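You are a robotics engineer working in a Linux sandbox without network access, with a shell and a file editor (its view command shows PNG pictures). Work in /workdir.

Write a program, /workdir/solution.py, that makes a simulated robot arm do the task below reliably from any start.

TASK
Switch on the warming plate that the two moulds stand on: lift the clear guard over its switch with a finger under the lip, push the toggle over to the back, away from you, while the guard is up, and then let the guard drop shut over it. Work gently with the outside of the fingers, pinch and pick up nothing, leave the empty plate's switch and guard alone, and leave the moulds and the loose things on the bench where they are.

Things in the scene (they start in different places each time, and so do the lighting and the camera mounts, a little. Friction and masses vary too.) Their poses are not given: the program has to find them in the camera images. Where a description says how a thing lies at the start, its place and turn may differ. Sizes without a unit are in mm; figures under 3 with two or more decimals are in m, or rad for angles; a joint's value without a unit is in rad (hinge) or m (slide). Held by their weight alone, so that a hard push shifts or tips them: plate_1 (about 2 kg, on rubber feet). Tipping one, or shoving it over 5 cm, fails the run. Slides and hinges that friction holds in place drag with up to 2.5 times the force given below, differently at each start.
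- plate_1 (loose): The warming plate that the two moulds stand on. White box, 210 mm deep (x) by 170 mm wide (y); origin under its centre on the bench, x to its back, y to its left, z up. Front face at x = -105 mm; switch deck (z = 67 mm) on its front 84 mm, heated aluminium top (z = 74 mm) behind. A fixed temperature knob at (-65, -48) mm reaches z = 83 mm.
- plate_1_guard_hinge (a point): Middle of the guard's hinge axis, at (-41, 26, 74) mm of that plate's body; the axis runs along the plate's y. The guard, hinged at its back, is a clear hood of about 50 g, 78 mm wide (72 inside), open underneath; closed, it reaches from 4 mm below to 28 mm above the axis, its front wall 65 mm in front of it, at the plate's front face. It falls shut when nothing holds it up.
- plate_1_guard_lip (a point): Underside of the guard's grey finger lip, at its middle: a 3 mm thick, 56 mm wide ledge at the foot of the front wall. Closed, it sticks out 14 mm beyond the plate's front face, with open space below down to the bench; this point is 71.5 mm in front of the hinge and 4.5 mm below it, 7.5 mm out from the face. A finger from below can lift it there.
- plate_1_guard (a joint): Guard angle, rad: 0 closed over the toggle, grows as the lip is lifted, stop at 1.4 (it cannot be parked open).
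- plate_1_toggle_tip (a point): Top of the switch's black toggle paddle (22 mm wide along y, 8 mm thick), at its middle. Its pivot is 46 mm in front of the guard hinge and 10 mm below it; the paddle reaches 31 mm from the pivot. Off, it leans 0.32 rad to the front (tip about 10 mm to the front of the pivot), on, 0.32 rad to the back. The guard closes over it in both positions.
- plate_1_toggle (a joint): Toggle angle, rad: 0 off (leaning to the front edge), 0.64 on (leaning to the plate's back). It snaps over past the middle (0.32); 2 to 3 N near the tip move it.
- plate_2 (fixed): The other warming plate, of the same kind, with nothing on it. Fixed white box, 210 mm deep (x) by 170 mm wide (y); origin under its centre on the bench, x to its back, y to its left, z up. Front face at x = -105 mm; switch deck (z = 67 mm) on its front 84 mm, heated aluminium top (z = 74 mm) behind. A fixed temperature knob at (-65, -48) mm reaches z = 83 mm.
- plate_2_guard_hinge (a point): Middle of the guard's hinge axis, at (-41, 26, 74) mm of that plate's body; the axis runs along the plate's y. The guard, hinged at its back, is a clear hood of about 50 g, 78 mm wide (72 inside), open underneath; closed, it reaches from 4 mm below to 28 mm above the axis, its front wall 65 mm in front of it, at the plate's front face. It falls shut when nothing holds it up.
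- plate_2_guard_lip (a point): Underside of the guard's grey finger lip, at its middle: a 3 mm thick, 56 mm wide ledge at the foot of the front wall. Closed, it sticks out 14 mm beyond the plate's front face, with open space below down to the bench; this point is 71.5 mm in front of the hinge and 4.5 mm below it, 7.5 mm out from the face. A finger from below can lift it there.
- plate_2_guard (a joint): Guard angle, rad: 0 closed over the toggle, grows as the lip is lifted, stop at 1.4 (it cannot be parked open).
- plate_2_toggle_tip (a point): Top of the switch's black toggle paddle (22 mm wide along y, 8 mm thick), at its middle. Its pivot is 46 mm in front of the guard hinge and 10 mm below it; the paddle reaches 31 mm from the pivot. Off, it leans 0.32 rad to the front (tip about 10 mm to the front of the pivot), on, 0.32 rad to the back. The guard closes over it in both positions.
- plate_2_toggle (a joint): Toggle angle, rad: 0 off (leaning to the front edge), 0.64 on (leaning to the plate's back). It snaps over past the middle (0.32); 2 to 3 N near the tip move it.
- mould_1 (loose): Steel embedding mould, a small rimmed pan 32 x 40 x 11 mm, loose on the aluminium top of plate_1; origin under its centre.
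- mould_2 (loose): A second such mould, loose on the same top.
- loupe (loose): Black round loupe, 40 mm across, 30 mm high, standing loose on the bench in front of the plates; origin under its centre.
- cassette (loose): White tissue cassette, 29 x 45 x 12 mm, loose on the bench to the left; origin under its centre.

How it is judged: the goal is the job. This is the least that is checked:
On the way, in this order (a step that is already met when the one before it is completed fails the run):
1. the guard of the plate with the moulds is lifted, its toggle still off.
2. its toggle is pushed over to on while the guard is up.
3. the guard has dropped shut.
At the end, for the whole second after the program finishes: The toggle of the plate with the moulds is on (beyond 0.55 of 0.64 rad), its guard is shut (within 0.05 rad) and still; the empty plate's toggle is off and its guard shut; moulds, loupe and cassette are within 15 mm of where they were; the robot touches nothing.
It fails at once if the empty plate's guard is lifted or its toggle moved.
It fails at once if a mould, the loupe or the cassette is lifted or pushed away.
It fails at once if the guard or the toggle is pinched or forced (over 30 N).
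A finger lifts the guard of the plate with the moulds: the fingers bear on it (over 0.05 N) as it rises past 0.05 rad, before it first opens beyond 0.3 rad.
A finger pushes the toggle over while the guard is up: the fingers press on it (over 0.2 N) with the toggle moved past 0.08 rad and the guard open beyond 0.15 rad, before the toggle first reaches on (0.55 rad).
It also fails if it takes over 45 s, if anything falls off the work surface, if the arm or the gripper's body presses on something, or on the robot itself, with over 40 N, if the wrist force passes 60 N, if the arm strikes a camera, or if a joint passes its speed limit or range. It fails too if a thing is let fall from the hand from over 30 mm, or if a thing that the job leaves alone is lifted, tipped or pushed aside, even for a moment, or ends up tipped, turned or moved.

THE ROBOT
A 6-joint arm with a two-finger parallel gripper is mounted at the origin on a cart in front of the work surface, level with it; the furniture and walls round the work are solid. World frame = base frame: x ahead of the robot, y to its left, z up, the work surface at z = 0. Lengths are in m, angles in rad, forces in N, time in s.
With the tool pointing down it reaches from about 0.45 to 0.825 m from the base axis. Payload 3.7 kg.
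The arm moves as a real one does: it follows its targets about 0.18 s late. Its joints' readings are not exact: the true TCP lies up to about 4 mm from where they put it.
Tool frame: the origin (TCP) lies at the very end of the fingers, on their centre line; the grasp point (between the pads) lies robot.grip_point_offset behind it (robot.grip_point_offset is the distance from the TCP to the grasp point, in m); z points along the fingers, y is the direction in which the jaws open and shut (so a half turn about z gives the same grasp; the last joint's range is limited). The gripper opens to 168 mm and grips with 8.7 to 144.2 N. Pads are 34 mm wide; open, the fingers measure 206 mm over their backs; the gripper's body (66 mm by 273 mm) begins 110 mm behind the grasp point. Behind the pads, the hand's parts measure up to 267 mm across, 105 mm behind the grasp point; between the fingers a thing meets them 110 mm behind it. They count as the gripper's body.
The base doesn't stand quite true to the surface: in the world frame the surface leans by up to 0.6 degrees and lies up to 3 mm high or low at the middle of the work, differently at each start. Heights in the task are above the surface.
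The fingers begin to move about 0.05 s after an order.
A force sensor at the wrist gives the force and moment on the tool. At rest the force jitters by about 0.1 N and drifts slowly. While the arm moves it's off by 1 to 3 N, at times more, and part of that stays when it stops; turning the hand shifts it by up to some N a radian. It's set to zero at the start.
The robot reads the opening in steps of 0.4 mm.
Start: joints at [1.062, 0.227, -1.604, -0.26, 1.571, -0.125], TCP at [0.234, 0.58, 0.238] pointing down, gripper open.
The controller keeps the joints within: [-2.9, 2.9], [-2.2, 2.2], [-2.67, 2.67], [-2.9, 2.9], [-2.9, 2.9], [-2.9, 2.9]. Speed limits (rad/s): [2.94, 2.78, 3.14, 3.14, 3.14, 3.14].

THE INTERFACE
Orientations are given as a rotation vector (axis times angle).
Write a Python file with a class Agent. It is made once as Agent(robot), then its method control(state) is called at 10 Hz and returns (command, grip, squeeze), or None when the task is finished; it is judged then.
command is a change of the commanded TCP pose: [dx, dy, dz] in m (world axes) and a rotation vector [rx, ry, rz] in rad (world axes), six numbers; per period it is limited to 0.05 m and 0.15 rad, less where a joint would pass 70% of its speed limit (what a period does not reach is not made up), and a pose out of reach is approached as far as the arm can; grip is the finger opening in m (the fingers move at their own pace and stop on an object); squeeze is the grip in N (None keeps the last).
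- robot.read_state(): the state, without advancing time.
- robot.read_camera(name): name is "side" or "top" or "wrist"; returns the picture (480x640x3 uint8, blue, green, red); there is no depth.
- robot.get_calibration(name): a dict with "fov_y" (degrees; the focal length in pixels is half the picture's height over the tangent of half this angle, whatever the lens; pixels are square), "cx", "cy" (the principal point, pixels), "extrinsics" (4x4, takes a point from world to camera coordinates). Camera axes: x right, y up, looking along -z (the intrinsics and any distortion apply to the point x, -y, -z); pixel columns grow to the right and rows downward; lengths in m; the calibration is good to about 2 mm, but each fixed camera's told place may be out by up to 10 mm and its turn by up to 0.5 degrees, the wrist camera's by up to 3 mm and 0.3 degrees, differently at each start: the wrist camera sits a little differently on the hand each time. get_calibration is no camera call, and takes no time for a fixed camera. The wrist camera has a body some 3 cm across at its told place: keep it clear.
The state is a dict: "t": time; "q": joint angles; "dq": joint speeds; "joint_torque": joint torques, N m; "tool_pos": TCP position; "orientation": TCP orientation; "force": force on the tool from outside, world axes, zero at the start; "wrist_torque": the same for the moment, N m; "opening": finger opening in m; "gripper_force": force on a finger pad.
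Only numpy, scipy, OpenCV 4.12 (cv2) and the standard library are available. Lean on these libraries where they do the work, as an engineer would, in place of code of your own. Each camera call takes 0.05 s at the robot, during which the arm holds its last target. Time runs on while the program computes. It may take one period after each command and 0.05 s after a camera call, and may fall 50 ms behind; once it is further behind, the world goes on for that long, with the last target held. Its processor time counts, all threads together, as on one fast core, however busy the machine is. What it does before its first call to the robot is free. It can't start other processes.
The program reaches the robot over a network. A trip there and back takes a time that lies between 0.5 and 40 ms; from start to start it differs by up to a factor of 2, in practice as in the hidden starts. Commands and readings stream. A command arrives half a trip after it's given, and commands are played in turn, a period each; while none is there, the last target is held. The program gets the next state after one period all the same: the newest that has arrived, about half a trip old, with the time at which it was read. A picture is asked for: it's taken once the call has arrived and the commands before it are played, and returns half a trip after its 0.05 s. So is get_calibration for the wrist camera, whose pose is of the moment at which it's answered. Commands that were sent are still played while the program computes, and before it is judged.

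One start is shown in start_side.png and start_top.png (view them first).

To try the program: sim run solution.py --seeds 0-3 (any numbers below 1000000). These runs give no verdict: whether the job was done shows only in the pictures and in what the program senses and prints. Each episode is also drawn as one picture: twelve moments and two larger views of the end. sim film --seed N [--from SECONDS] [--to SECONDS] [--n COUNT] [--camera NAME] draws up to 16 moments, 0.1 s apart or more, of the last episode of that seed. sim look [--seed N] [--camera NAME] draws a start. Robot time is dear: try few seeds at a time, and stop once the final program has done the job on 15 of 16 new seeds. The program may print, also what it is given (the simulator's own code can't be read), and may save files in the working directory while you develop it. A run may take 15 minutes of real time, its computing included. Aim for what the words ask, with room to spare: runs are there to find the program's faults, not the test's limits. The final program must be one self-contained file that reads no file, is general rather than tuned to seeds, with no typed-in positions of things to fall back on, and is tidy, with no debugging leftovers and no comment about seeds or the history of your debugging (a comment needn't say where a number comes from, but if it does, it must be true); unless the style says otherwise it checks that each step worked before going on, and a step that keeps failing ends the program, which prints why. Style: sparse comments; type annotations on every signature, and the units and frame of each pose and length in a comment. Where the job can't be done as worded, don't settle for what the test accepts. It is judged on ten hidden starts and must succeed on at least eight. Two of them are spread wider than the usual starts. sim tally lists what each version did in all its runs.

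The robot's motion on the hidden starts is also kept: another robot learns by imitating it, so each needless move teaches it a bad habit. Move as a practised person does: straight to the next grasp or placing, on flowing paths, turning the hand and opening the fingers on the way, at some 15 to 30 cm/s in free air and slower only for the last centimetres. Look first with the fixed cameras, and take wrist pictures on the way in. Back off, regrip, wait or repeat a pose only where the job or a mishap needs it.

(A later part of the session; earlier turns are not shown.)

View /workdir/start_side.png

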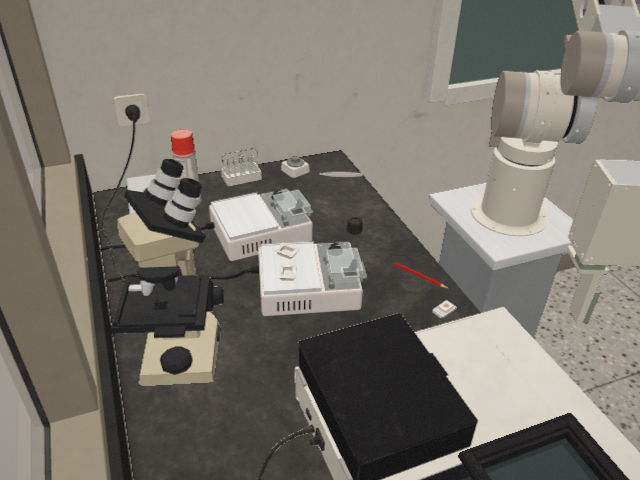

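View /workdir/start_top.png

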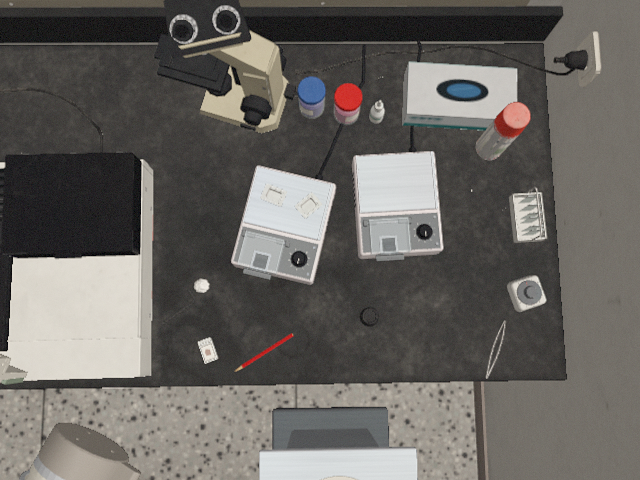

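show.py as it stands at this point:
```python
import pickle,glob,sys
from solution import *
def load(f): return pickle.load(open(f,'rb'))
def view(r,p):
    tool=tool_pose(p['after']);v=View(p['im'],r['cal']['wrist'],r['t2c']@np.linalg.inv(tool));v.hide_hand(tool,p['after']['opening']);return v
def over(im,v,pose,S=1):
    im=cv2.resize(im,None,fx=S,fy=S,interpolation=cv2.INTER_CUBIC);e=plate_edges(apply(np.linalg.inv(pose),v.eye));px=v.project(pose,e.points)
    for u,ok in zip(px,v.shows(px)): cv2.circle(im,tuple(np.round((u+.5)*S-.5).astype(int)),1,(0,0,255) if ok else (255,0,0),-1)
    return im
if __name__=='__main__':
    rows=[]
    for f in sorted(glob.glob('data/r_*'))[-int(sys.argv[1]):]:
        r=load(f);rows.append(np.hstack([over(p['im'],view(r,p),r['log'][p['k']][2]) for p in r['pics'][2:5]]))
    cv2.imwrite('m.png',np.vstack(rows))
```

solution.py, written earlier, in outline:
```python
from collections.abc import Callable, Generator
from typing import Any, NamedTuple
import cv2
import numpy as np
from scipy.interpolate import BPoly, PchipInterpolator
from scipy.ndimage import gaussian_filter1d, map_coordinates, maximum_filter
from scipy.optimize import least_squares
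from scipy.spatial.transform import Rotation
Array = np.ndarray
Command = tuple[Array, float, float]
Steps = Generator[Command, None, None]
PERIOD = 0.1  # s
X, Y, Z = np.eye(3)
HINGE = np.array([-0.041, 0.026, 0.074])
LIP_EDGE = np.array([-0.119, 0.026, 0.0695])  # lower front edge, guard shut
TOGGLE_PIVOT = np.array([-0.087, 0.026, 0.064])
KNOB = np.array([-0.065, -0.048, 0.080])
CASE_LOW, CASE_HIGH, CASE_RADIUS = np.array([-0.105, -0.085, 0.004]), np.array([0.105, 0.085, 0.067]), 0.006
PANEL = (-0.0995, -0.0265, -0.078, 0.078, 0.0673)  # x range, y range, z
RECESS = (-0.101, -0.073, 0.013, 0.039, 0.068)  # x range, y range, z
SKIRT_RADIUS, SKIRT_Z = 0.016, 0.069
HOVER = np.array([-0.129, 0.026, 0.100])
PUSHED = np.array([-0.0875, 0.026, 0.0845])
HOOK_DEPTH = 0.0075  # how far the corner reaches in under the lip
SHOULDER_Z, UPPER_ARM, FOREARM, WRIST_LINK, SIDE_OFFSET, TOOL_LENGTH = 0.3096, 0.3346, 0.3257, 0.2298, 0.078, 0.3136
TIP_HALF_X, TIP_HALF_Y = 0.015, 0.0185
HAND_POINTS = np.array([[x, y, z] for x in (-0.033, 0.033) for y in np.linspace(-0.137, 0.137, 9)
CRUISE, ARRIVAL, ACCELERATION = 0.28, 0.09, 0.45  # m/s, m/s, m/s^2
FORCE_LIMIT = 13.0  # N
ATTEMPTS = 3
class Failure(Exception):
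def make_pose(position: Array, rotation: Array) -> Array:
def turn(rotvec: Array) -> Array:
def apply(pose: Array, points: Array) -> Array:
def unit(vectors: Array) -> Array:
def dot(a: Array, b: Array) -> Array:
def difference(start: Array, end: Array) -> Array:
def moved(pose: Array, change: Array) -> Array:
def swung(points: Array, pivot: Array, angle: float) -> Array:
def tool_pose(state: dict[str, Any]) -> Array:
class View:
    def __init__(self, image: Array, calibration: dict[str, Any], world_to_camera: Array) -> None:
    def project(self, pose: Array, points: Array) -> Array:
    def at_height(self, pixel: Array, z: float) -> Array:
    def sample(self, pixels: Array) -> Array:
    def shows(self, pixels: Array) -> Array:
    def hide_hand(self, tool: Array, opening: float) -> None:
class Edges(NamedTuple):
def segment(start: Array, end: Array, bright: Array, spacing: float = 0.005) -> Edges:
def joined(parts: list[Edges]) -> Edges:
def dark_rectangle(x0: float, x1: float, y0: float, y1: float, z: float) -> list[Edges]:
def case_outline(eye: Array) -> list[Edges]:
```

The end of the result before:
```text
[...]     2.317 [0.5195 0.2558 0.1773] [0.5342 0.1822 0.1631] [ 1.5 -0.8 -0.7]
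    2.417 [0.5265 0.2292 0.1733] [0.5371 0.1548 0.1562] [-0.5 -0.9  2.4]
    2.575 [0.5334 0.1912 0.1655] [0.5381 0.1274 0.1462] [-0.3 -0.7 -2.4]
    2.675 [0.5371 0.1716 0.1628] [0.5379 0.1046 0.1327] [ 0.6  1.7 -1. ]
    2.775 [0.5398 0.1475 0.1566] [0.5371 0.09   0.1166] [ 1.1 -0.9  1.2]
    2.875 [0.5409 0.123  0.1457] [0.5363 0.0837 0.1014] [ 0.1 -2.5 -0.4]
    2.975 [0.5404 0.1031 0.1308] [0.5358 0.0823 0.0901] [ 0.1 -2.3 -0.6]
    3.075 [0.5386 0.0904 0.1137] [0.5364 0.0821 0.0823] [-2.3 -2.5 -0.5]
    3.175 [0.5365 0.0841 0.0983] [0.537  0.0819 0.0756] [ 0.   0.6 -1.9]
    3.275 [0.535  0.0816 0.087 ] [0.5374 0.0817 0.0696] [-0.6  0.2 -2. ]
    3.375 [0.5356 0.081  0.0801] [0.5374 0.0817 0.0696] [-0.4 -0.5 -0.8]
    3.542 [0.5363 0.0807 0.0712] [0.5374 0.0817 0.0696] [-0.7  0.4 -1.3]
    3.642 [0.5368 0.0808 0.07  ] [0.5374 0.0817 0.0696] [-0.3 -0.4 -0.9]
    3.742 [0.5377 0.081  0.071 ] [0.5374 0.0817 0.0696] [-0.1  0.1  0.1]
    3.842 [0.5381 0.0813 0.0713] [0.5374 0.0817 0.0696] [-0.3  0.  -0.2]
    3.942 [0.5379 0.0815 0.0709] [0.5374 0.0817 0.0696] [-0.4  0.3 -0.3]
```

```bash
cd /workdir; cat > show.py <<'E'
import pickle,glob,sys
import solution as S
from solution import *
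np.set_printoptions(precision=4,suppress=True,linewidth=170)
def load(f): return pickle.load(open(f,'rb'))
def view(r,p,dt=.05):
    a,b=p['before'],p['after'];A,B=tool_pose(a),tool_pose(b)
    tool=moved(A,difference(A,B)*(b['t']-dt-a['t'])/(b['t']-a['t']))
    v=View(p['im'],r['cal']['wrist'],r['t2c']@np.linalg.inv(tool));v.hide_hand(tool,p['after']['opening']);v.tool=tool;v.im=p['im'];return v
def over(im,v,pose,S=1):
    im=cv2.resize(im,None,fx=S,fy=S,interpolation=cv2.INTER_CUBIC);e=plate_edges(apply(np.linalg.inv(pose),v.eye));px=v.project(pose,e.points)
    for u,ok in zip(px,v.shows(px)): cv2.circle(im,tuple(np.round((u+.5)*S-.5).astype(int)),1,(0,0,255) if ok else (255,0,0),-1)
    return im
def locate(v,plate,span):
    first=np.append(best_shift(v,plate,span),np.zeros(3));spread=np.array([span/2,span/2,.004,.005,.005,.015])
    return fit_pose(v,plate,plate_edges,LIP_EDGE,spread,(6,3,2),first)
if __name__=='__main__':
    rows=[]
    for f in sorted(glob.glob('data/r_*'))[-int(sys.argv[1]):]:
        r=load(f);pl=r['log'][0][2];row=[]
        for p,span in zip(r['pics'][2:5],(.025,.012,.005)):
            v=view(r,p);pl,n=locate(v,pl,span);print(n,apply(pl,LIP_EDGE),Rotation.from_matrix(pl[:3,:3]).as_euler('xyz',degrees=True));row.append(over(p['im'],v,pl))
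        rows.append(np.hstack(row))
    cv2.imwrite('m.png',np.vstack(rows))
E
python3 show.py 3
```

View /workdir/m.png

```text
78 [ 0.4197 -0.1702  0.0725] [-0.0549  0.1127 24.0083]
120 [ 0.4204 -0.1699  0.0697] [ 1.0325 -1.3332 25.128 ]
125 [ 0.4247 -0.1674  0.0635] [ 1.4013 -3.0687 25.2471]
140 [0.4088 0.143  0.0656] [ 0.7527 -0.8006 10.7226]
54 [0.4079 0.1517 0.0643] [ 0.6422 -0.7189 11.2059]
88 [0.4129 0.1475 0.0598] [-1.4193 -1.1592  8.9702]
62 [0.5602 0.0993 0.0703] [  0.0562  -1.1662 -14.9226]
93 [0.5578 0.1006 0.0687] [  0.3131  -1.4839 -15.1195]
96 [0.5643 0.097  0.0609] [  0.4569  -3.2124 -14.8034]
```

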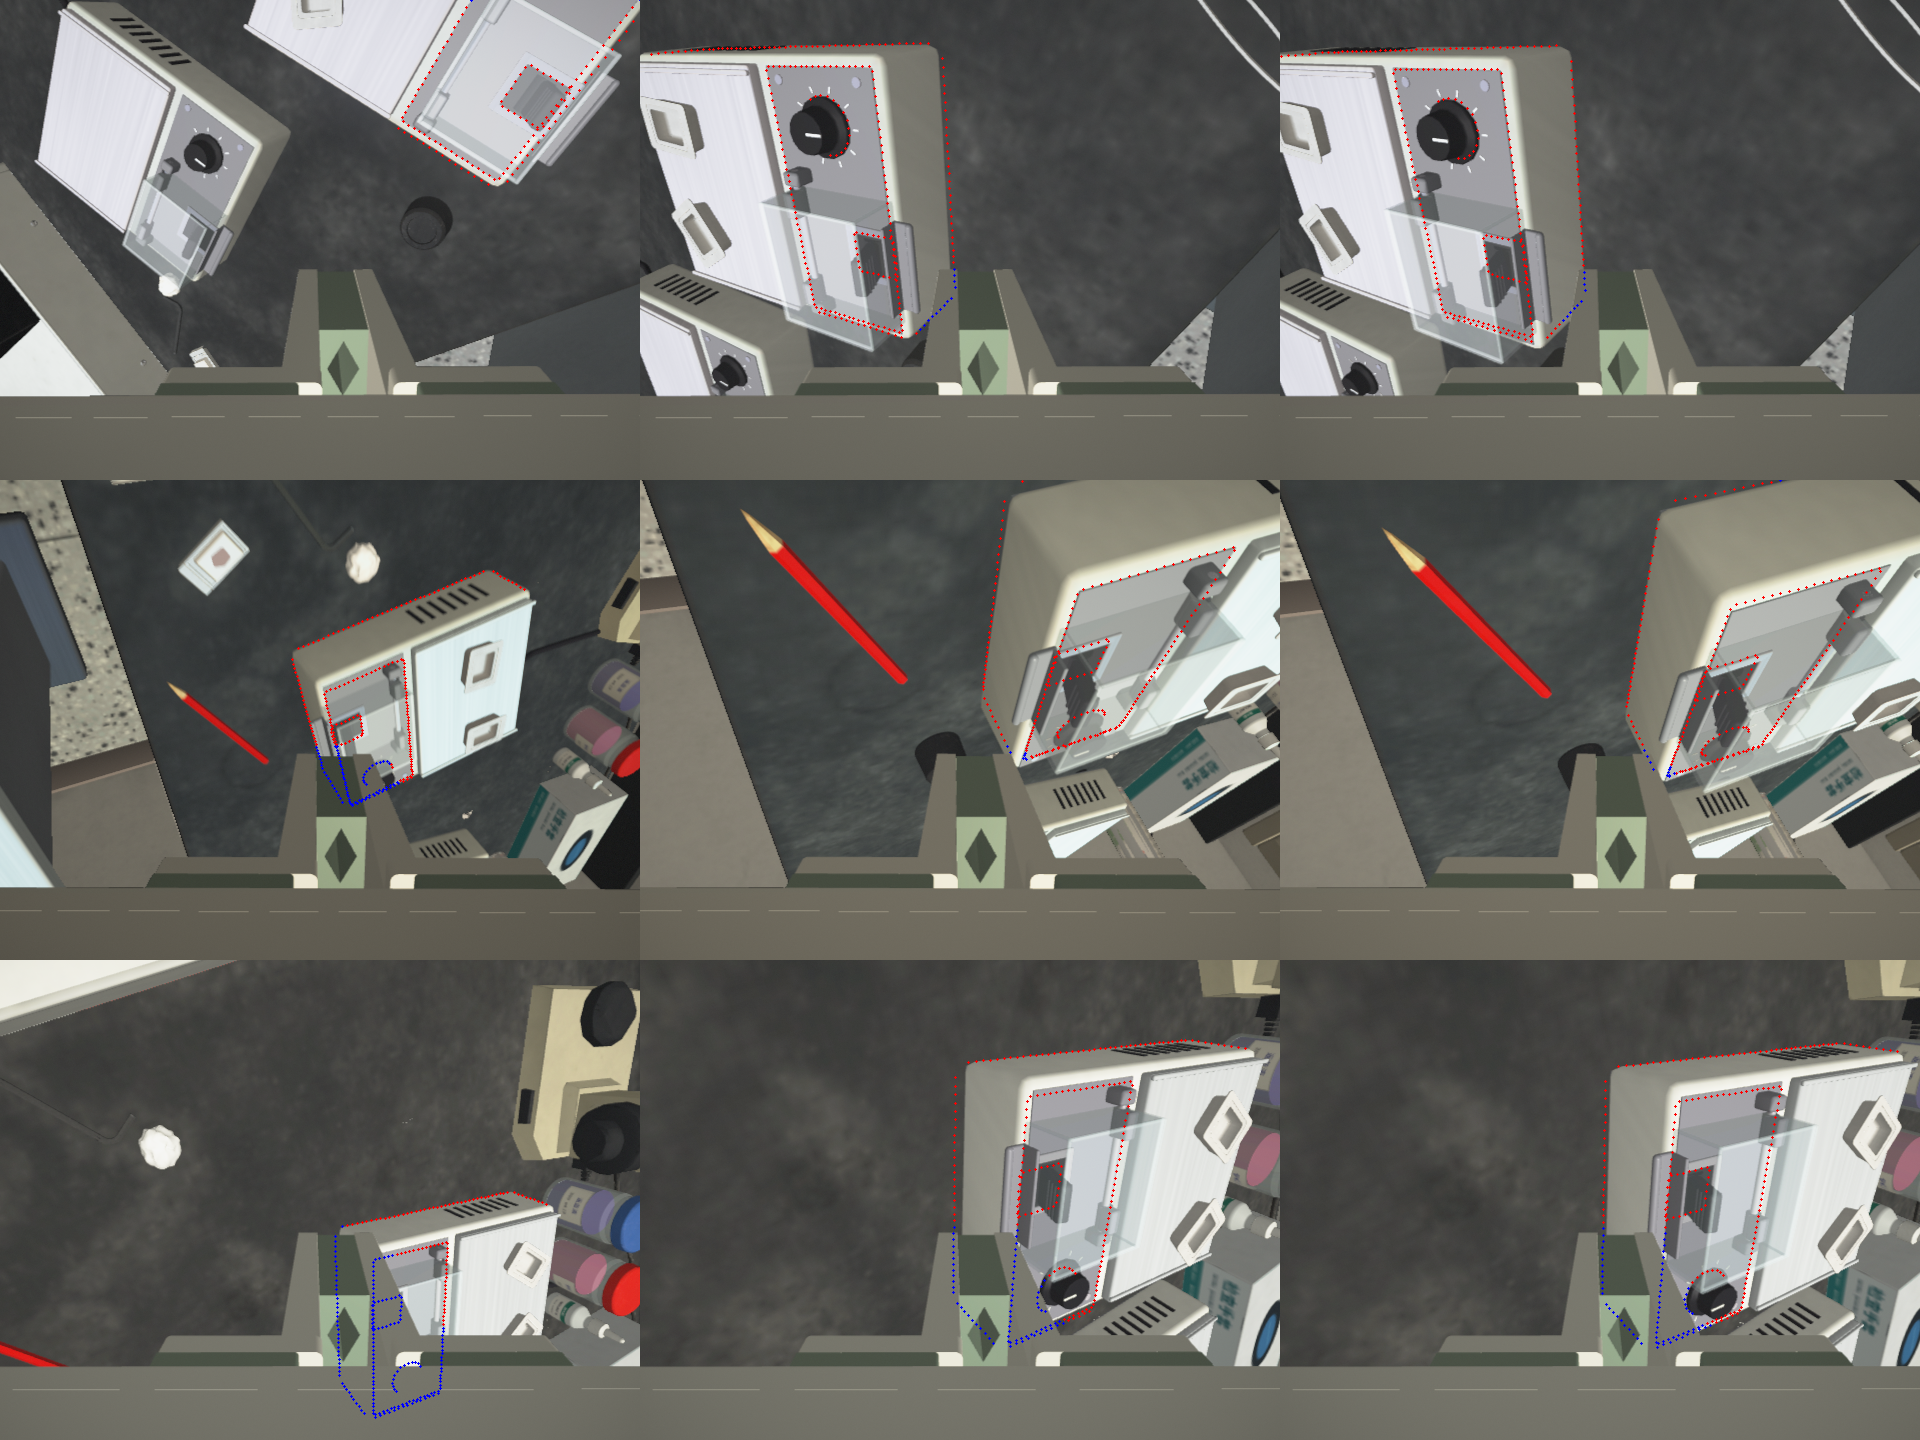

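```bash
cd /workdir; cat > ba.py <<'E'
from show import *
from scipy.sparse import lil_matrix
names='zb rad px0 px1 py pz rx0 rx1 ry rz sr sz'.split()
m0=np.array([8,6,-99.5,-26.5,78,67.3,-101,-73,13,68,16,69.])
sig=np.array([5,3,3,3,3,.1,3,3,3,1,2,2.])
def setm(m):
    m=m/1000;S.CASE_LOW=np.array([-.105,-.085,m[0]]);S.CASE_RADIUS=m[1];S.PANEL=(m[2],m[3],-m[4],m[4],m[5]);S.RECESS=(m[6],m[7],.026-m[8],.026+m[8],m[9]);S.SKIRT_RADIUS=m[10];S.SKIRT_Z=m[11]
def fixedseg(start,end,bright,spacing=.005):
    start,end=np.asarray(start,float),np.asarray(end,float);count=int(max(3,round(np.linalg.norm(end-start)/.02+.13)*4))
    pts=start+(np.arange(count)[:,None]+.5)/count*(end-start);return Edges(pts,np.tile(unit(end-start),(count,1)),np.tile(bright,(count,1)))
setm(m0);seeds=[]
for f in sorted(glob.glob('data/p2_*')):
    log,pics,pl=load(f);vs=[]
    for p in pics[1:]:
        v=View(*p['wrist'],p['wrist'][1]['extrinsics']);v.hide_hand(tool_pose(p['st']),0);v.im=p['wrist'][0];vs.append(v)
    P=make_pose(pl[:3],turn(pl[3]*Z));P,_=locate(vs[4],P,.025);seeds.append([P,vs])
for f in sorted(glob.glob('data/r_*')):
    r=load(f);vs=[view(r,p) for p in r['pics'][2:5]];P,_=locate(vs[0],r['log'][0][2],.025);P,_=locate(vs[1],P,.008);seeds.append([P,vs])
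V=[(i,v) for i,(P,vs) in enumerate(seeds) for v in vs];nm=len(m0);ns=len(seeds)
def pose(x,k):
    i=V[k][0];c=x[nm+6*i:nm+6*i+6]*[.01,.01,.01,.01,.01,.03]+x[nm+6*ns+6*k:][:6]*[.001,.001,.001,.002,.002,.002]
    P=seeds[i][0];yaw=np.arctan2(P[1,0],P[0,0]);R=turn(yaw*Z)@turn(c[3:]);return make_pose(apply(P,LIP_EDGE)+c[:3]-R@LIP_EDGE,R)
x=np.zeros(nm+6*ns+6*len(V))
for reach in (9,6,4,3,2,2):
    setm(m0+x[:nm]*sig);obs=[]
    for k,(i,v) in enumerate(V):
        P=pose(x,k);eye=apply(np.linalg.inv(P),v.eye);e=plate_edges(eye);px,n=edge_pixels(v,P,e);o,f=find_edges(v,px,n,reach)
        J=[]
        for j in range(nm):
            m=m0+x[:nm]*sig;m[j]+=1e-4;setm(m);e2=plate_edges(eye);J.append((e2.points-e.points)[f]/1e-4*sig[j] if len(e2.points)==len(e.points) else 0*e.points[f])
        setm(m0+x[:nm]*sig);obs.append((e.points[f],np.array(J),n[f],(dot(px,n)+o)[f]))
    xm=x[:nm].copy()
    def res(x):
        return np.concatenate([dot(V[k][1].project(pose(x,k),p+np.tensordot(x[:nm]-xm,J,1)),n)-g for k,(p,J,n,g) in enumerate(obs)]+[x*.7])
    r=least_squares(res,x,loss='cauchy',f_scale=reach/4,max_nfev=6);x=r.x
    print(reach,dict(zip(names,(m0+x[:nm]*sig).round(2).tolist())),np.median(abs(r.fun)),(abs(r.fun)<1).mean())
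print(x[nm:nm+6*ns].reshape(-1,6)*[10,10,10,.57,.57,1.7]);print(x[nm+6*ns:].reshape(-1,6).round(1))
setm(m0+x[:nm]*sig)
def ov(k,box):
    v=V[k][1];P=pose(x,k);im=over(v.im,v,P,3)
    for lo,hi in (([-.119,-.002,.0695],[-.105,.054,.0725]),([-.106,-.013,.070],[-.037,.065,.102])):
        for u in v.project(P,np.array([[a,b,c] for a in (lo[0],hi[0]) for b in (lo[1],hi[1]) for c in (lo[2],hi[2])])): cv2.circle(im,tuple(np.round((u+.5)*3-.5).astype(int)),2,(0,255,0),-1)
    return im[box[1]*3:box[1]*3+990,box[0]*3:box[0]*3+960]
cv2.imwrite('m.png',np.vstack([np.hstack([ov(4,(280,0)),ov(14,(20,40))]),np.hstack([ov(17,(320,0)),ov(20,(310,70))])]))
E
python3 ba.py
```

View /workdir/m.png

```text
9 {'zb': 9.9, 'rad': 7.08, 'px0': -99.97, 'px1': -25.73, 'py': 78.69, 'pz': 67.29, 'rx0': -101.85, 'rx1': -71.9, 'ry': 13.0, 'rz': 68.76, 'sr': 16.51, 'sz': 69.15} 0.6329750206692779 0.6179192891521659
6 {'zb': 9.64, 'rad': 6.48, 'px0': -100.37, 'px1': -25.78, 'py': 78.91, 'pz': 67.1, 'rx0': -102.82, 'rx1': -72.87, 'ry': 13.0, 'rz': 69.32, 'sr': 16.79, 'sz': 69.02} 0.28354186794591385 0.7597069597069597
4 {'zb': 9.2, 'rad': 6.54, 'px0': -100.26, 'px1': -25.76, 'py': 78.89, 'pz': 67.17, 'rx0': -101.94, 'rx1': -73.08, 'ry': 12.96, 'rz': 69.22, 'sr': 16.77, 'sz': 68.75} 0.2143318032861714 0.8344370860927153
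3 {'zb': 9.15, 'rad': 6.41, 'px0': -100.29, 'px1': -25.82, 'py': 78.92, 'pz': 67.24, 'rx0': -101.48, 'rx1': -73.16, 'ry': 12.96, 'rz': 69.14, 'sr': 16.78, 'sz': 68.64} 0.17052872468347857 0.8956723338485317
2 {'zb': 9.2, 'rad': 6.2, 'px0': -100.39, 'px1': -25.92, 'py': 79.0, 'pz': 67.17, 'rx0': -101.4, 'rx1': -73.21, 'ry': 13.0, 'rz': 68.88, 'sr': 16.76, 'sz': 68.44} 0.12973171746102707 0.9363636363636364
2 {'zb': 9.27, 'rad': 6.05, 'px0': -100.42, 'px1': -25.95, 'py': 79.04, 'pz': 67.17, 'rx0': -101.42, 'rx1': -73.22, 'ry': 13.02, 'rz': 68.84, 'sr': 16.75, 'sz': 68.4} 0.12475071428951878 0.9507680189050808
[[ 2.4446 -0.0412 -0.439   0.659   0.211  -0.0033]
 [ 3.4222  0.3242  0.1451  0.0241  1.1739 -0.1066]
 [-0.4792  1.2934  1.3899  0.1802 -0.2019 -0.8849]
 [ 0.1772  3.7389  3.4721 -0.2643  0.6204 -0.915 ]
 [-1.7886  0.6149  5.3598  0.7233 -0.7561 -0.0757]]
[[ 0.1  0.  -1.   0.1  0.3  0. ]
 [ 0.4  0.1  0.1  0.2 -0.3 -0. ]
 [-0.1 -0.2  1.7  0.  -0.2  0.1]
 [ 0.6  0.1  0.  -0.1 -7.  -0.5]
 [-1.7 -1.1  0.  -0.4  0.6  1.3]
 [-0.5  0.3 -0.1  0.2  0.  -0. ]
 [-0.4 -0.4 -0.1 -0.1  0.1  0. ]
 [ 0.3  0.1  0.2  0.1 -0.  -0.1]
 [ 1.8  0.5  0.2  0.1  0.1 -0. ]
 [ 0.7  3.9 -5.1  0.1  0.   0.2]
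 [-2.5  0.1 -0.4 -0.2  0.1 -0.5]
 [-1.  -0.7  3.  -0.  -0.2  0.2]
 [-1.1 -1.3 -3.6  0.   0.1 -2.4]
 [ 0.2  0.2  0.1  0.1 -0.2  0. ]
 [ 0.1  0.2  0.  -0.1  0.   0.2]
 [ 1.2 -4.3  0.3 -3.6  0.6  0.5]
 [-0.2  0.1 -0.2  0.  -0.3 -0.2]
 [-0.1  0.1 -0.   0.  -0.  -0.1]
 [ 0.4 -3.1  0.1 -0.5  0.1  0.2]
 [ 0.  -0.1 -1.9  0.5 -0.2 -0. ]
 [-0.6  0.4  0.1  0.1 -0.  -0.1]]
```

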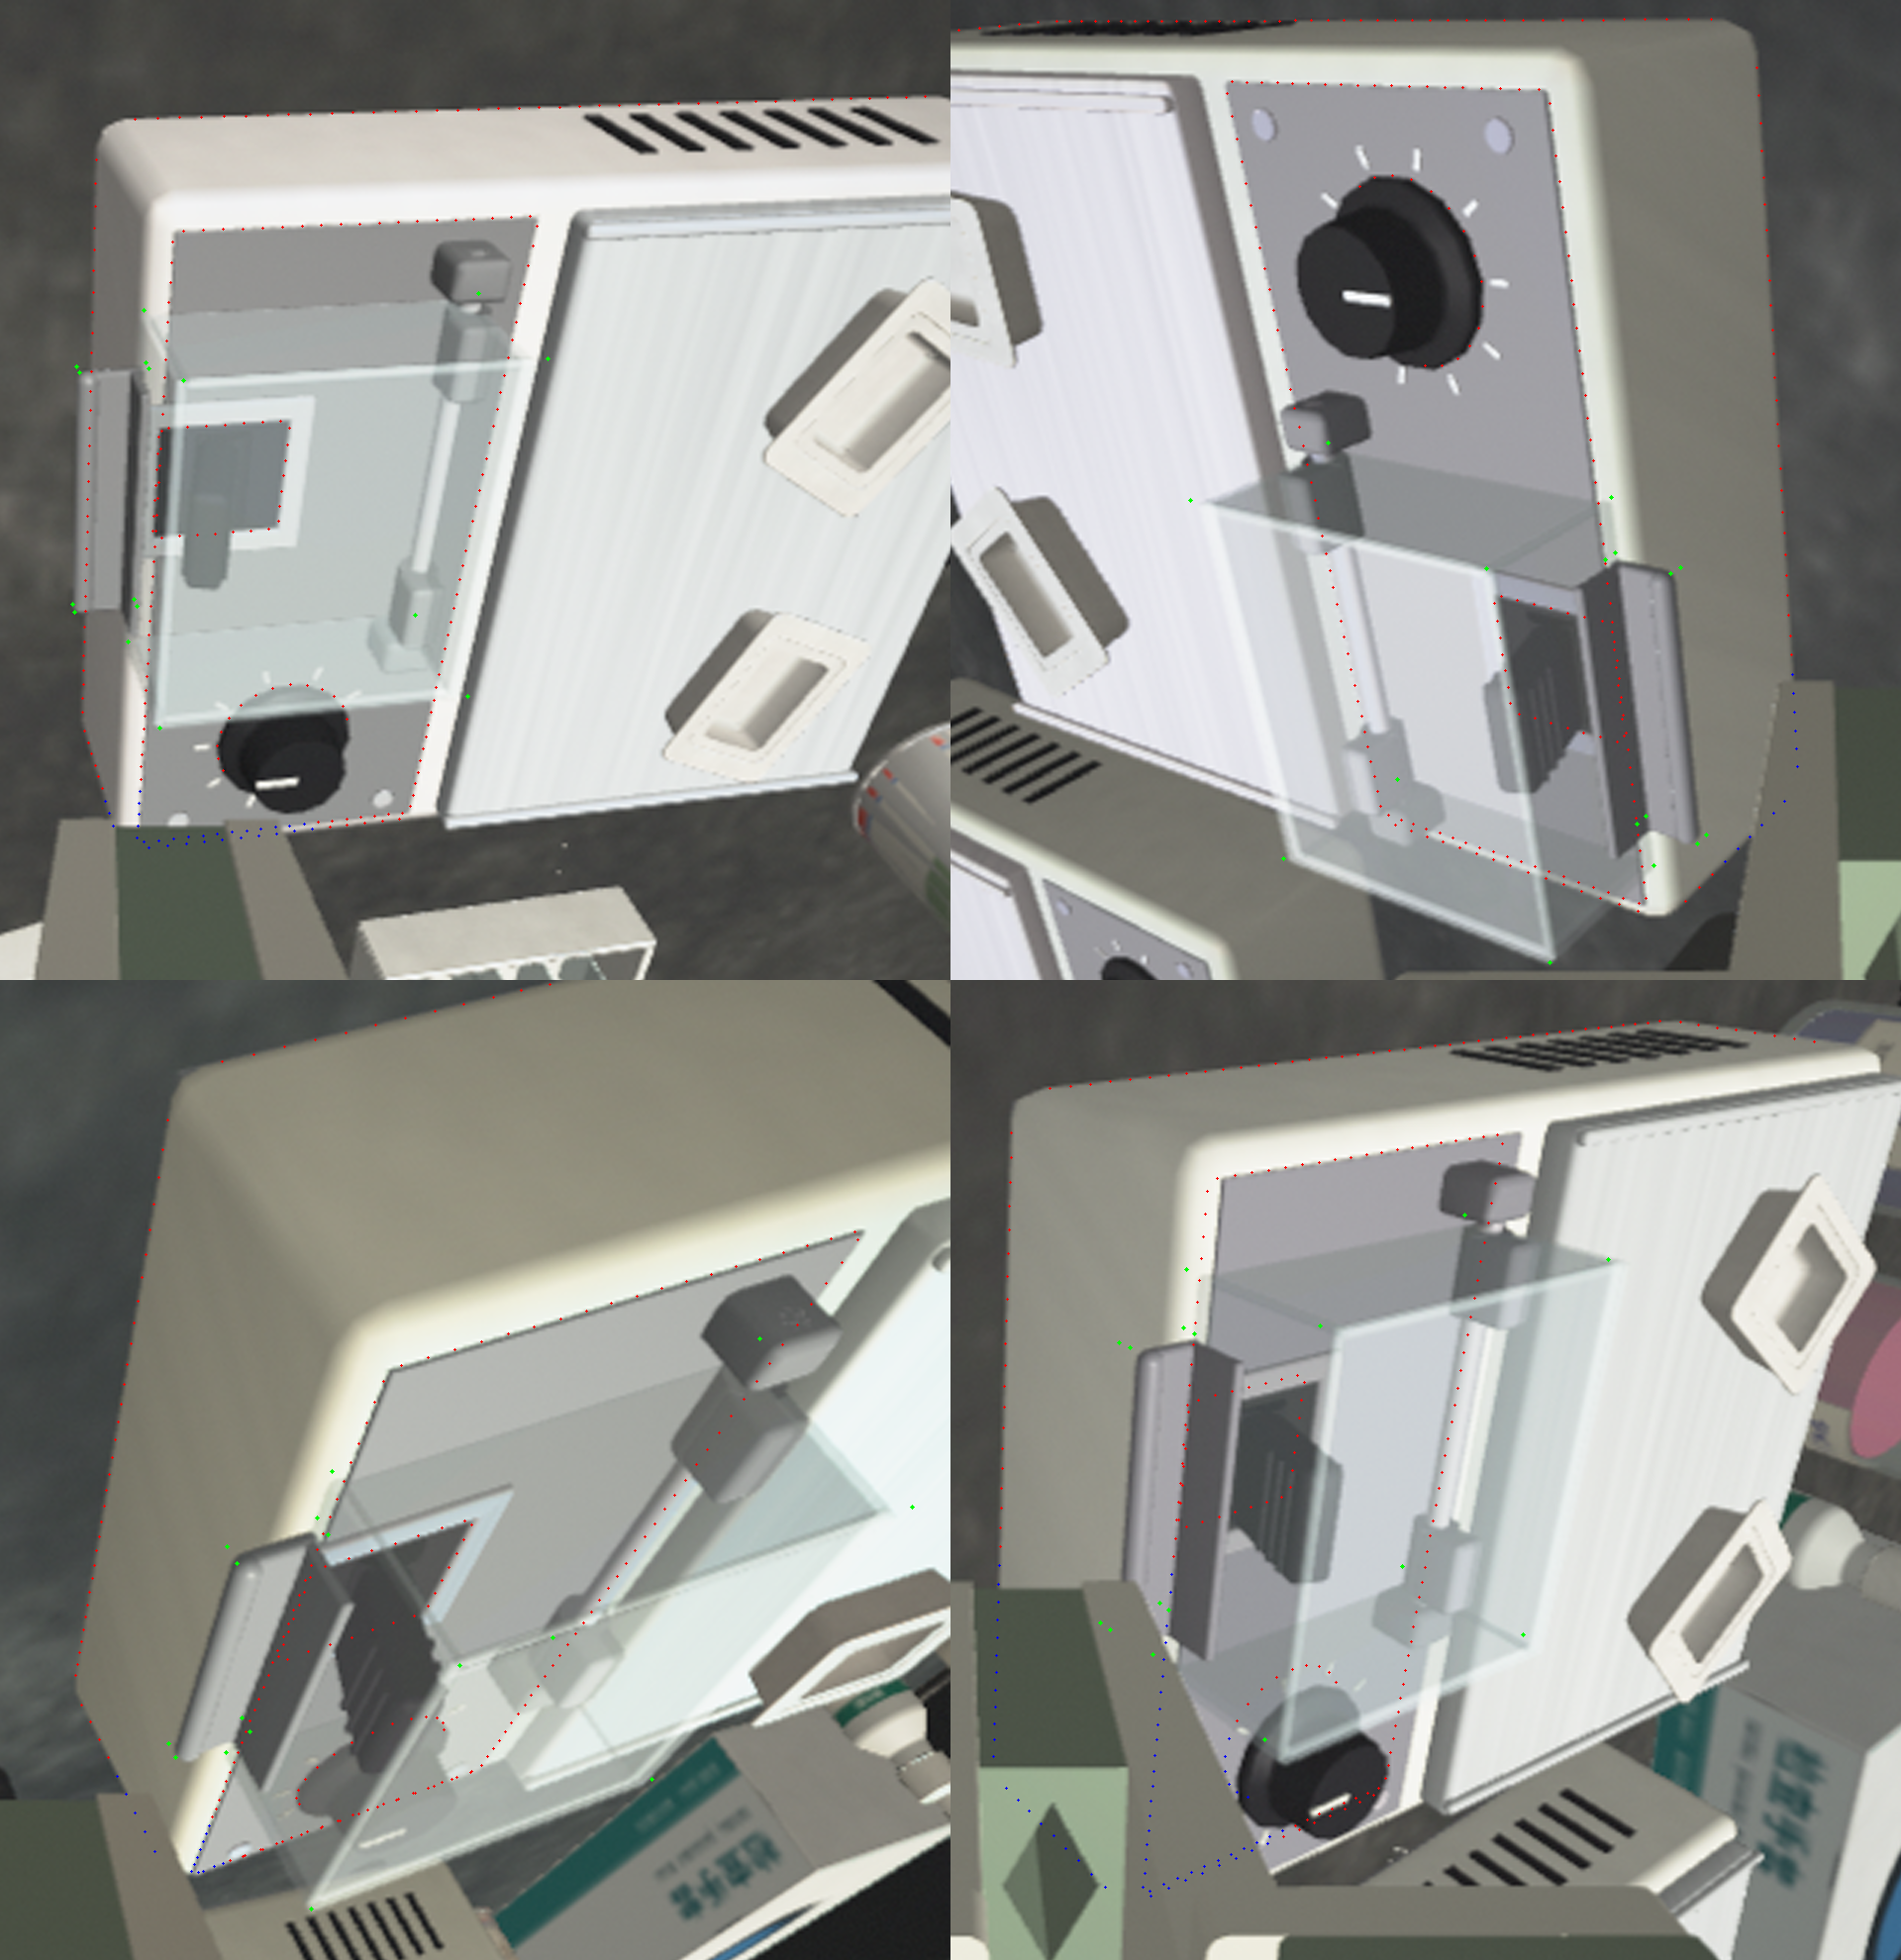

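```bash
cd /workdir; cat > fing.py <<'E'
from show import *
D=[]
for f in sorted(glob.glob('data/p2_*')):
    p=load(f)[1][0];D.append((p['wrist'][0],p['wrist'][1],p['st']))
for f in sorted(glob.glob('data/r_*')):
    r=load(f);D.append((r['pics'][0]['im'],r['cal']['wrist'],r['pics'][0]['before']))
p=load(glob.glob('data/p0*')[0]);D.append((*p['wrist'],p['st']))
if __name__=='__main__':
  o=[]
  for im,c,st in D[:6]:
    v=View(im,c,c['extrinsics']);T=tool_pose(st);print(np.linalg.inv(c['extrinsics']@T)[:3,3],c['fov_y'],st['opening'])
    g=np.log(im+10.)@[-.5,1,-.5];g=cv2.cvtColor(np.clip(g*800+60,0,255).astype('u1'),cv2.COLOR_GRAY2BGR);row=[]
    for s in (-1,1):
        u=v.project(T,np.array([.0,s*.09,-.03])).astype(int)
        for I in (im,g):
            z=cv2.resize(cv2.getRectSubPix(I,(121,81),(float(u[0]),float(u[1]-15))),None,fx=4,fy=4,interpolation=cv2.INTER_CUBIC)
            for a in v.project(T,np.array([[.015+x,s*y,zz] for y in (.084,.0935,.1025) for zz,x in ((0,0),(-.065,.002))])): cv2.circle(z,tuple(np.round((a-u+[60,55]+.5)*4).astype(int)),2,(0,0,255),-1)
            row.append(z)
    o.append(np.hstack(row))
  cv2.imwrite('m.png',np.vstack(o))
E
python3 fing.py
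```

View /workdir/m.png

```text
[ 0.095  -0.0117 -0.22  ] 53.41835162618089 0.167926
[ 0.095  -0.0117 -0.22  ] 53.41835162618089 0.167926
[ 0.095  -0.0117 -0.22  ] 53.41835162618089 0.167926
[ 0.095  -0.0117 -0.22  ] 53.41835162618089 0.167926
[ 0.095  -0.0117 -0.22  ] 53.41835162618089 0.167926
[ 0.095  -0.0117 -0.22  ] 53.41835162618089 0.167926
```

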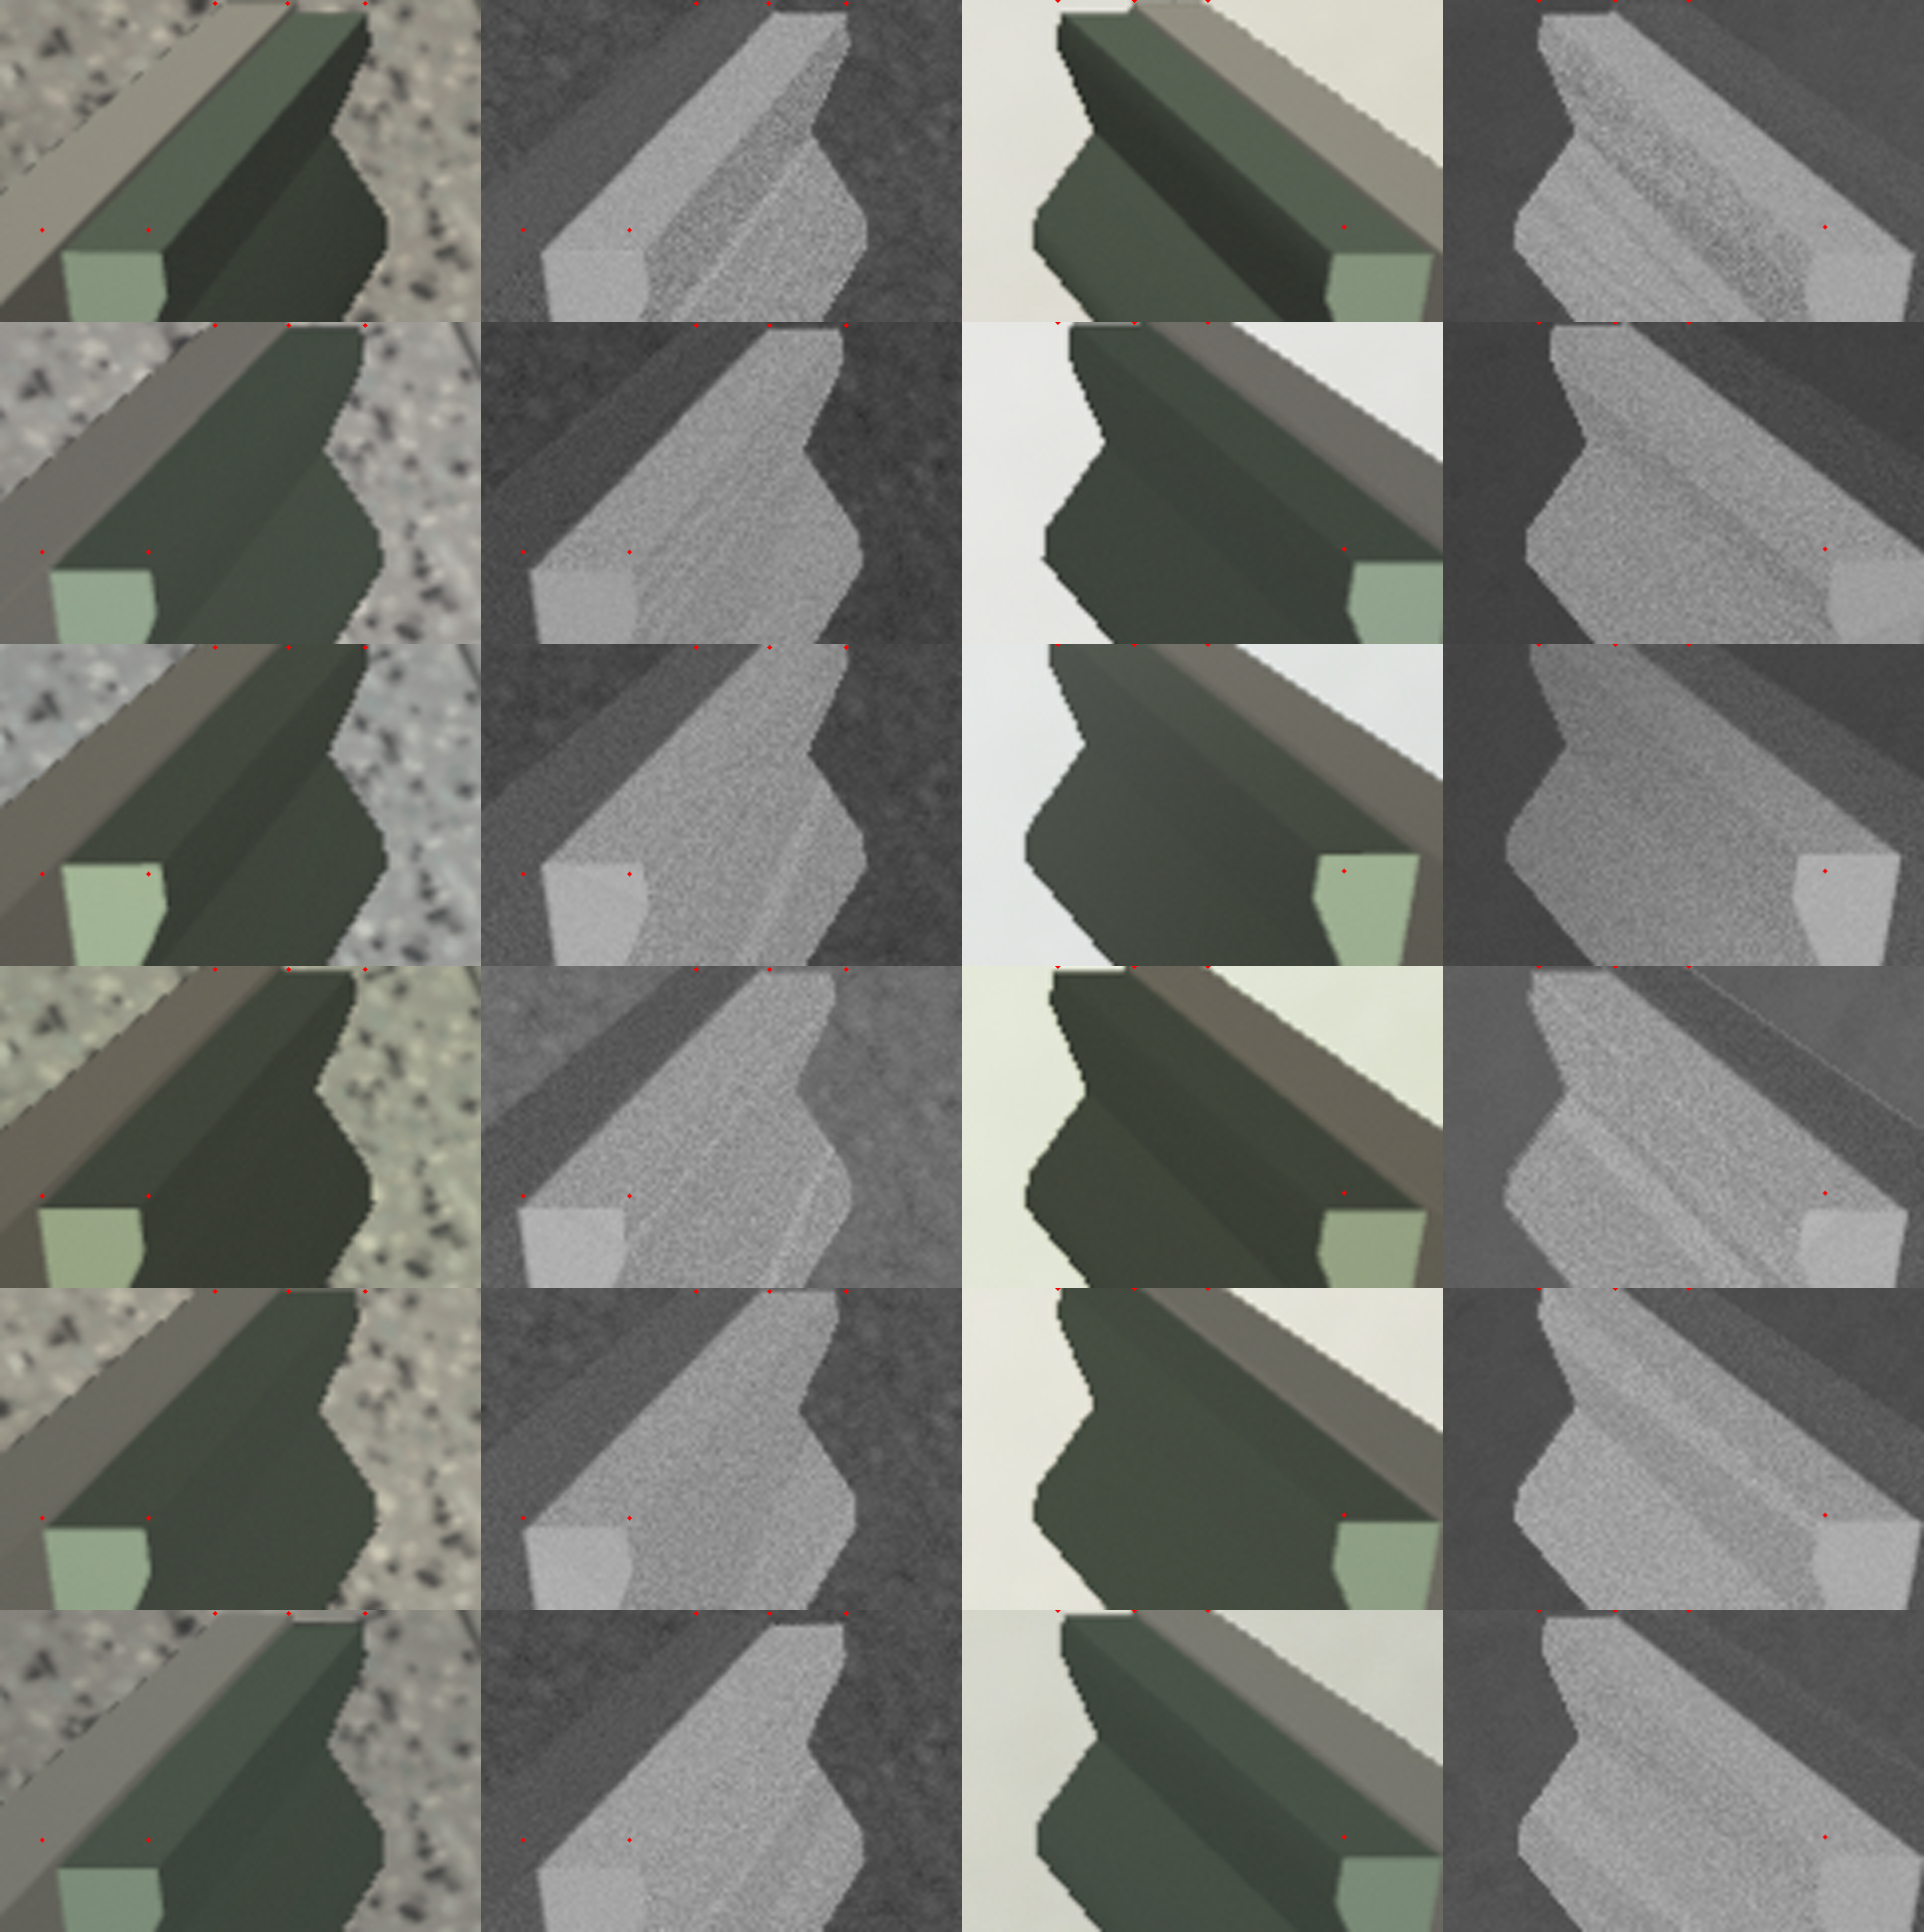

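```bash
cd /workdir; for s in $(seq 0 39); do f=$(sim look --seed $s --camera wrist | awk '{print $2}'); mv $f looks/wrist_$s.png; done
cat > fing2.py <<'E'
from fing import *
c,st=D[0][1],D[0][2];t2c=c['extrinsics']@tool_pose(st)
names='zt hx gx gd ty hx2'.split();m0=np.array([-.5,14.5,10.5,6,9.5,17]);sig=np.array([1,2,2,2,1,2.])
def pads(m,o=.168):
    zt,hx,gx,gd,ty,hx2=m/1000;parts=[];y=o/2
    def seg(a,b,br,n,t0=.15,t1=.85):
        a,b=np.array(a),np.array(b);t=np.linspace(t0,t1,n)[:,None];return Edges(a+t*(b-a),np.tile(unit(b-a),(n,1)),np.tile(br,(n,1)))
    for s in (1,-1):
        parts+=[seg([hx,s*y,zt],[hx,s*(y+ty),zt],-Z,10,.15,.7),seg([gx,s*y,zt],[0,s*(y+gd),zt],s*Y,10),seg([-gx,s*y,zt],[0,s*(y+gd),zt],s*Y,10),seg([hx,s*(y+ty),zt],[hx2,s*(y+ty),-.06],-s*Y,16,.05,.95),seg([-hx,s*y,zt],[-hx2,s*y,-.06],s*Y,10,.05,.5),seg([gx,s*y,zt],[hx,s*y,zt],s*Y,3,.3,.7),seg([-gx,s*y,zt],[-hx,s*y,zt],s*Y,3,.3,.7)]
    return joined(parts)
V=[]
for s in range(40):
    im=cv2.imread(f'looks/wrist_{s}.png');v=View(im,c,t2c);v.grey=cv2.GaussianBlur((np.log(im+10.)@[-400,800,-400]).astype('f'),(0,0),.7);V.append(v)
nm=6;x=np.zeros(nm+6*40);sp=np.array([.0012]*3+[.002]*3);eye=V[0].eye
def pose(x,k):
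    c=x[nm+6*k:][:6]*sp;R=turn(c[3:]);return make_pose(c[:3]+eye-R@eye,R)
for reach in (8,4,3,2):
    obs=[]
    for k,v in enumerate(V):
        px,n=edge_pixels(v,pose(x,k),pads(m0+x[:nm]*sig));o,f=find_edges(v,px,n,reach);obs.append((f,n,dot(px,n)+o))
    def res(x):
        p=pads(m0+x[:nm]*sig).points
        return np.concatenate([(dot(V[k].project(pose(x,k),p),n)-g)*f for k,(f,n,g) in enumerate(obs)]+[x*.4])
    r=least_squares(res,x,loss='soft_l1',f_scale=reach/4,max_nfev=5);x=r.x
    print(dict(zip(names,(m0+x[:nm]*sig).round(2).tolist())),np.median(abs(r.fun)))
T=np.array([pose(x,k)[:3,3] for k in range(40)])*1000;print(T.mean(0),T.std(0),abs(T).max(0));print(r.fun[:-len(x)].reshape(40,-1).mean(0).round(1))
E
python3 fing2.py
```

```text
{'zt': -1.54, 'hx': 15.82, 'gx': 11.38, 'gd': 5.9, 'ty': 8.78, 'hx2': 15.97} 0.23715260728315002
{'zt': -1.28, 'hx': 15.79, 'gx': 11.61, 'gd': 6.06, 'ty': 8.99, 'hx2': 15.83} 0.14026448457983293
{'zt': -1.28, 'hx': 15.8, 'gx': 11.61, 'gd': 6.06, 'ty': 8.99, 'hx2': 15.84} 0.12228807164764532
{'zt': -1.36, 'hx': 15.79, 'gx': 11.61, 'gd': 6.06, 'ty': 9.01, 'hx2': 15.85} 0.10104486656432243
[-0.1514 -0.3536  0.0428] [1.358  1.2069 1.2636] [2.8783 3.207  2.5992]
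[-0.1 -0.1 -0.1 -0.1 -0.1 -0.1 -0.1 -0.1 -0.1 -0.1  0.1 -0.  -0.  -0.   0.  -0.  -0.   0.   0.   0.   0.   0.  -0.   0.   0.  -0.   0.  -0.   0.   0.   0.1  0.1  0.1
  0.1  0.1  0.1  0.1  0.   0.1  0.1  0.1  0.   0.   0.  -0.  -0.   0.   0.   0.   0.1 -0.   0.1 -0.   0.   0.   0.1  0.1  0.1  0.   0.   0.   0.   0.   0.   0.   0.
  0.   0.   0.   0.  -0.  -0.  -0.1 -0.1 -0.1 -0.  -0.  -0.  -0.1 -0.1 -0.  -0.1  0.   0.1  0.   0.1  0.   0.   0.   0.   0.1  0.  -0.1 -0.1 -0.  -0.  -0.  -0.1 -0.1
 -0.  -0.  -0.1 -0.1 -0.1 -0.1 -0.  -0.1 -0.  -0.  -0.  -0.1 -0.  -0.   0.   0.1  0.   0.1 -0.  -0.1 -0.1 -0.1 -0.1 -0.1 -0.1]
```

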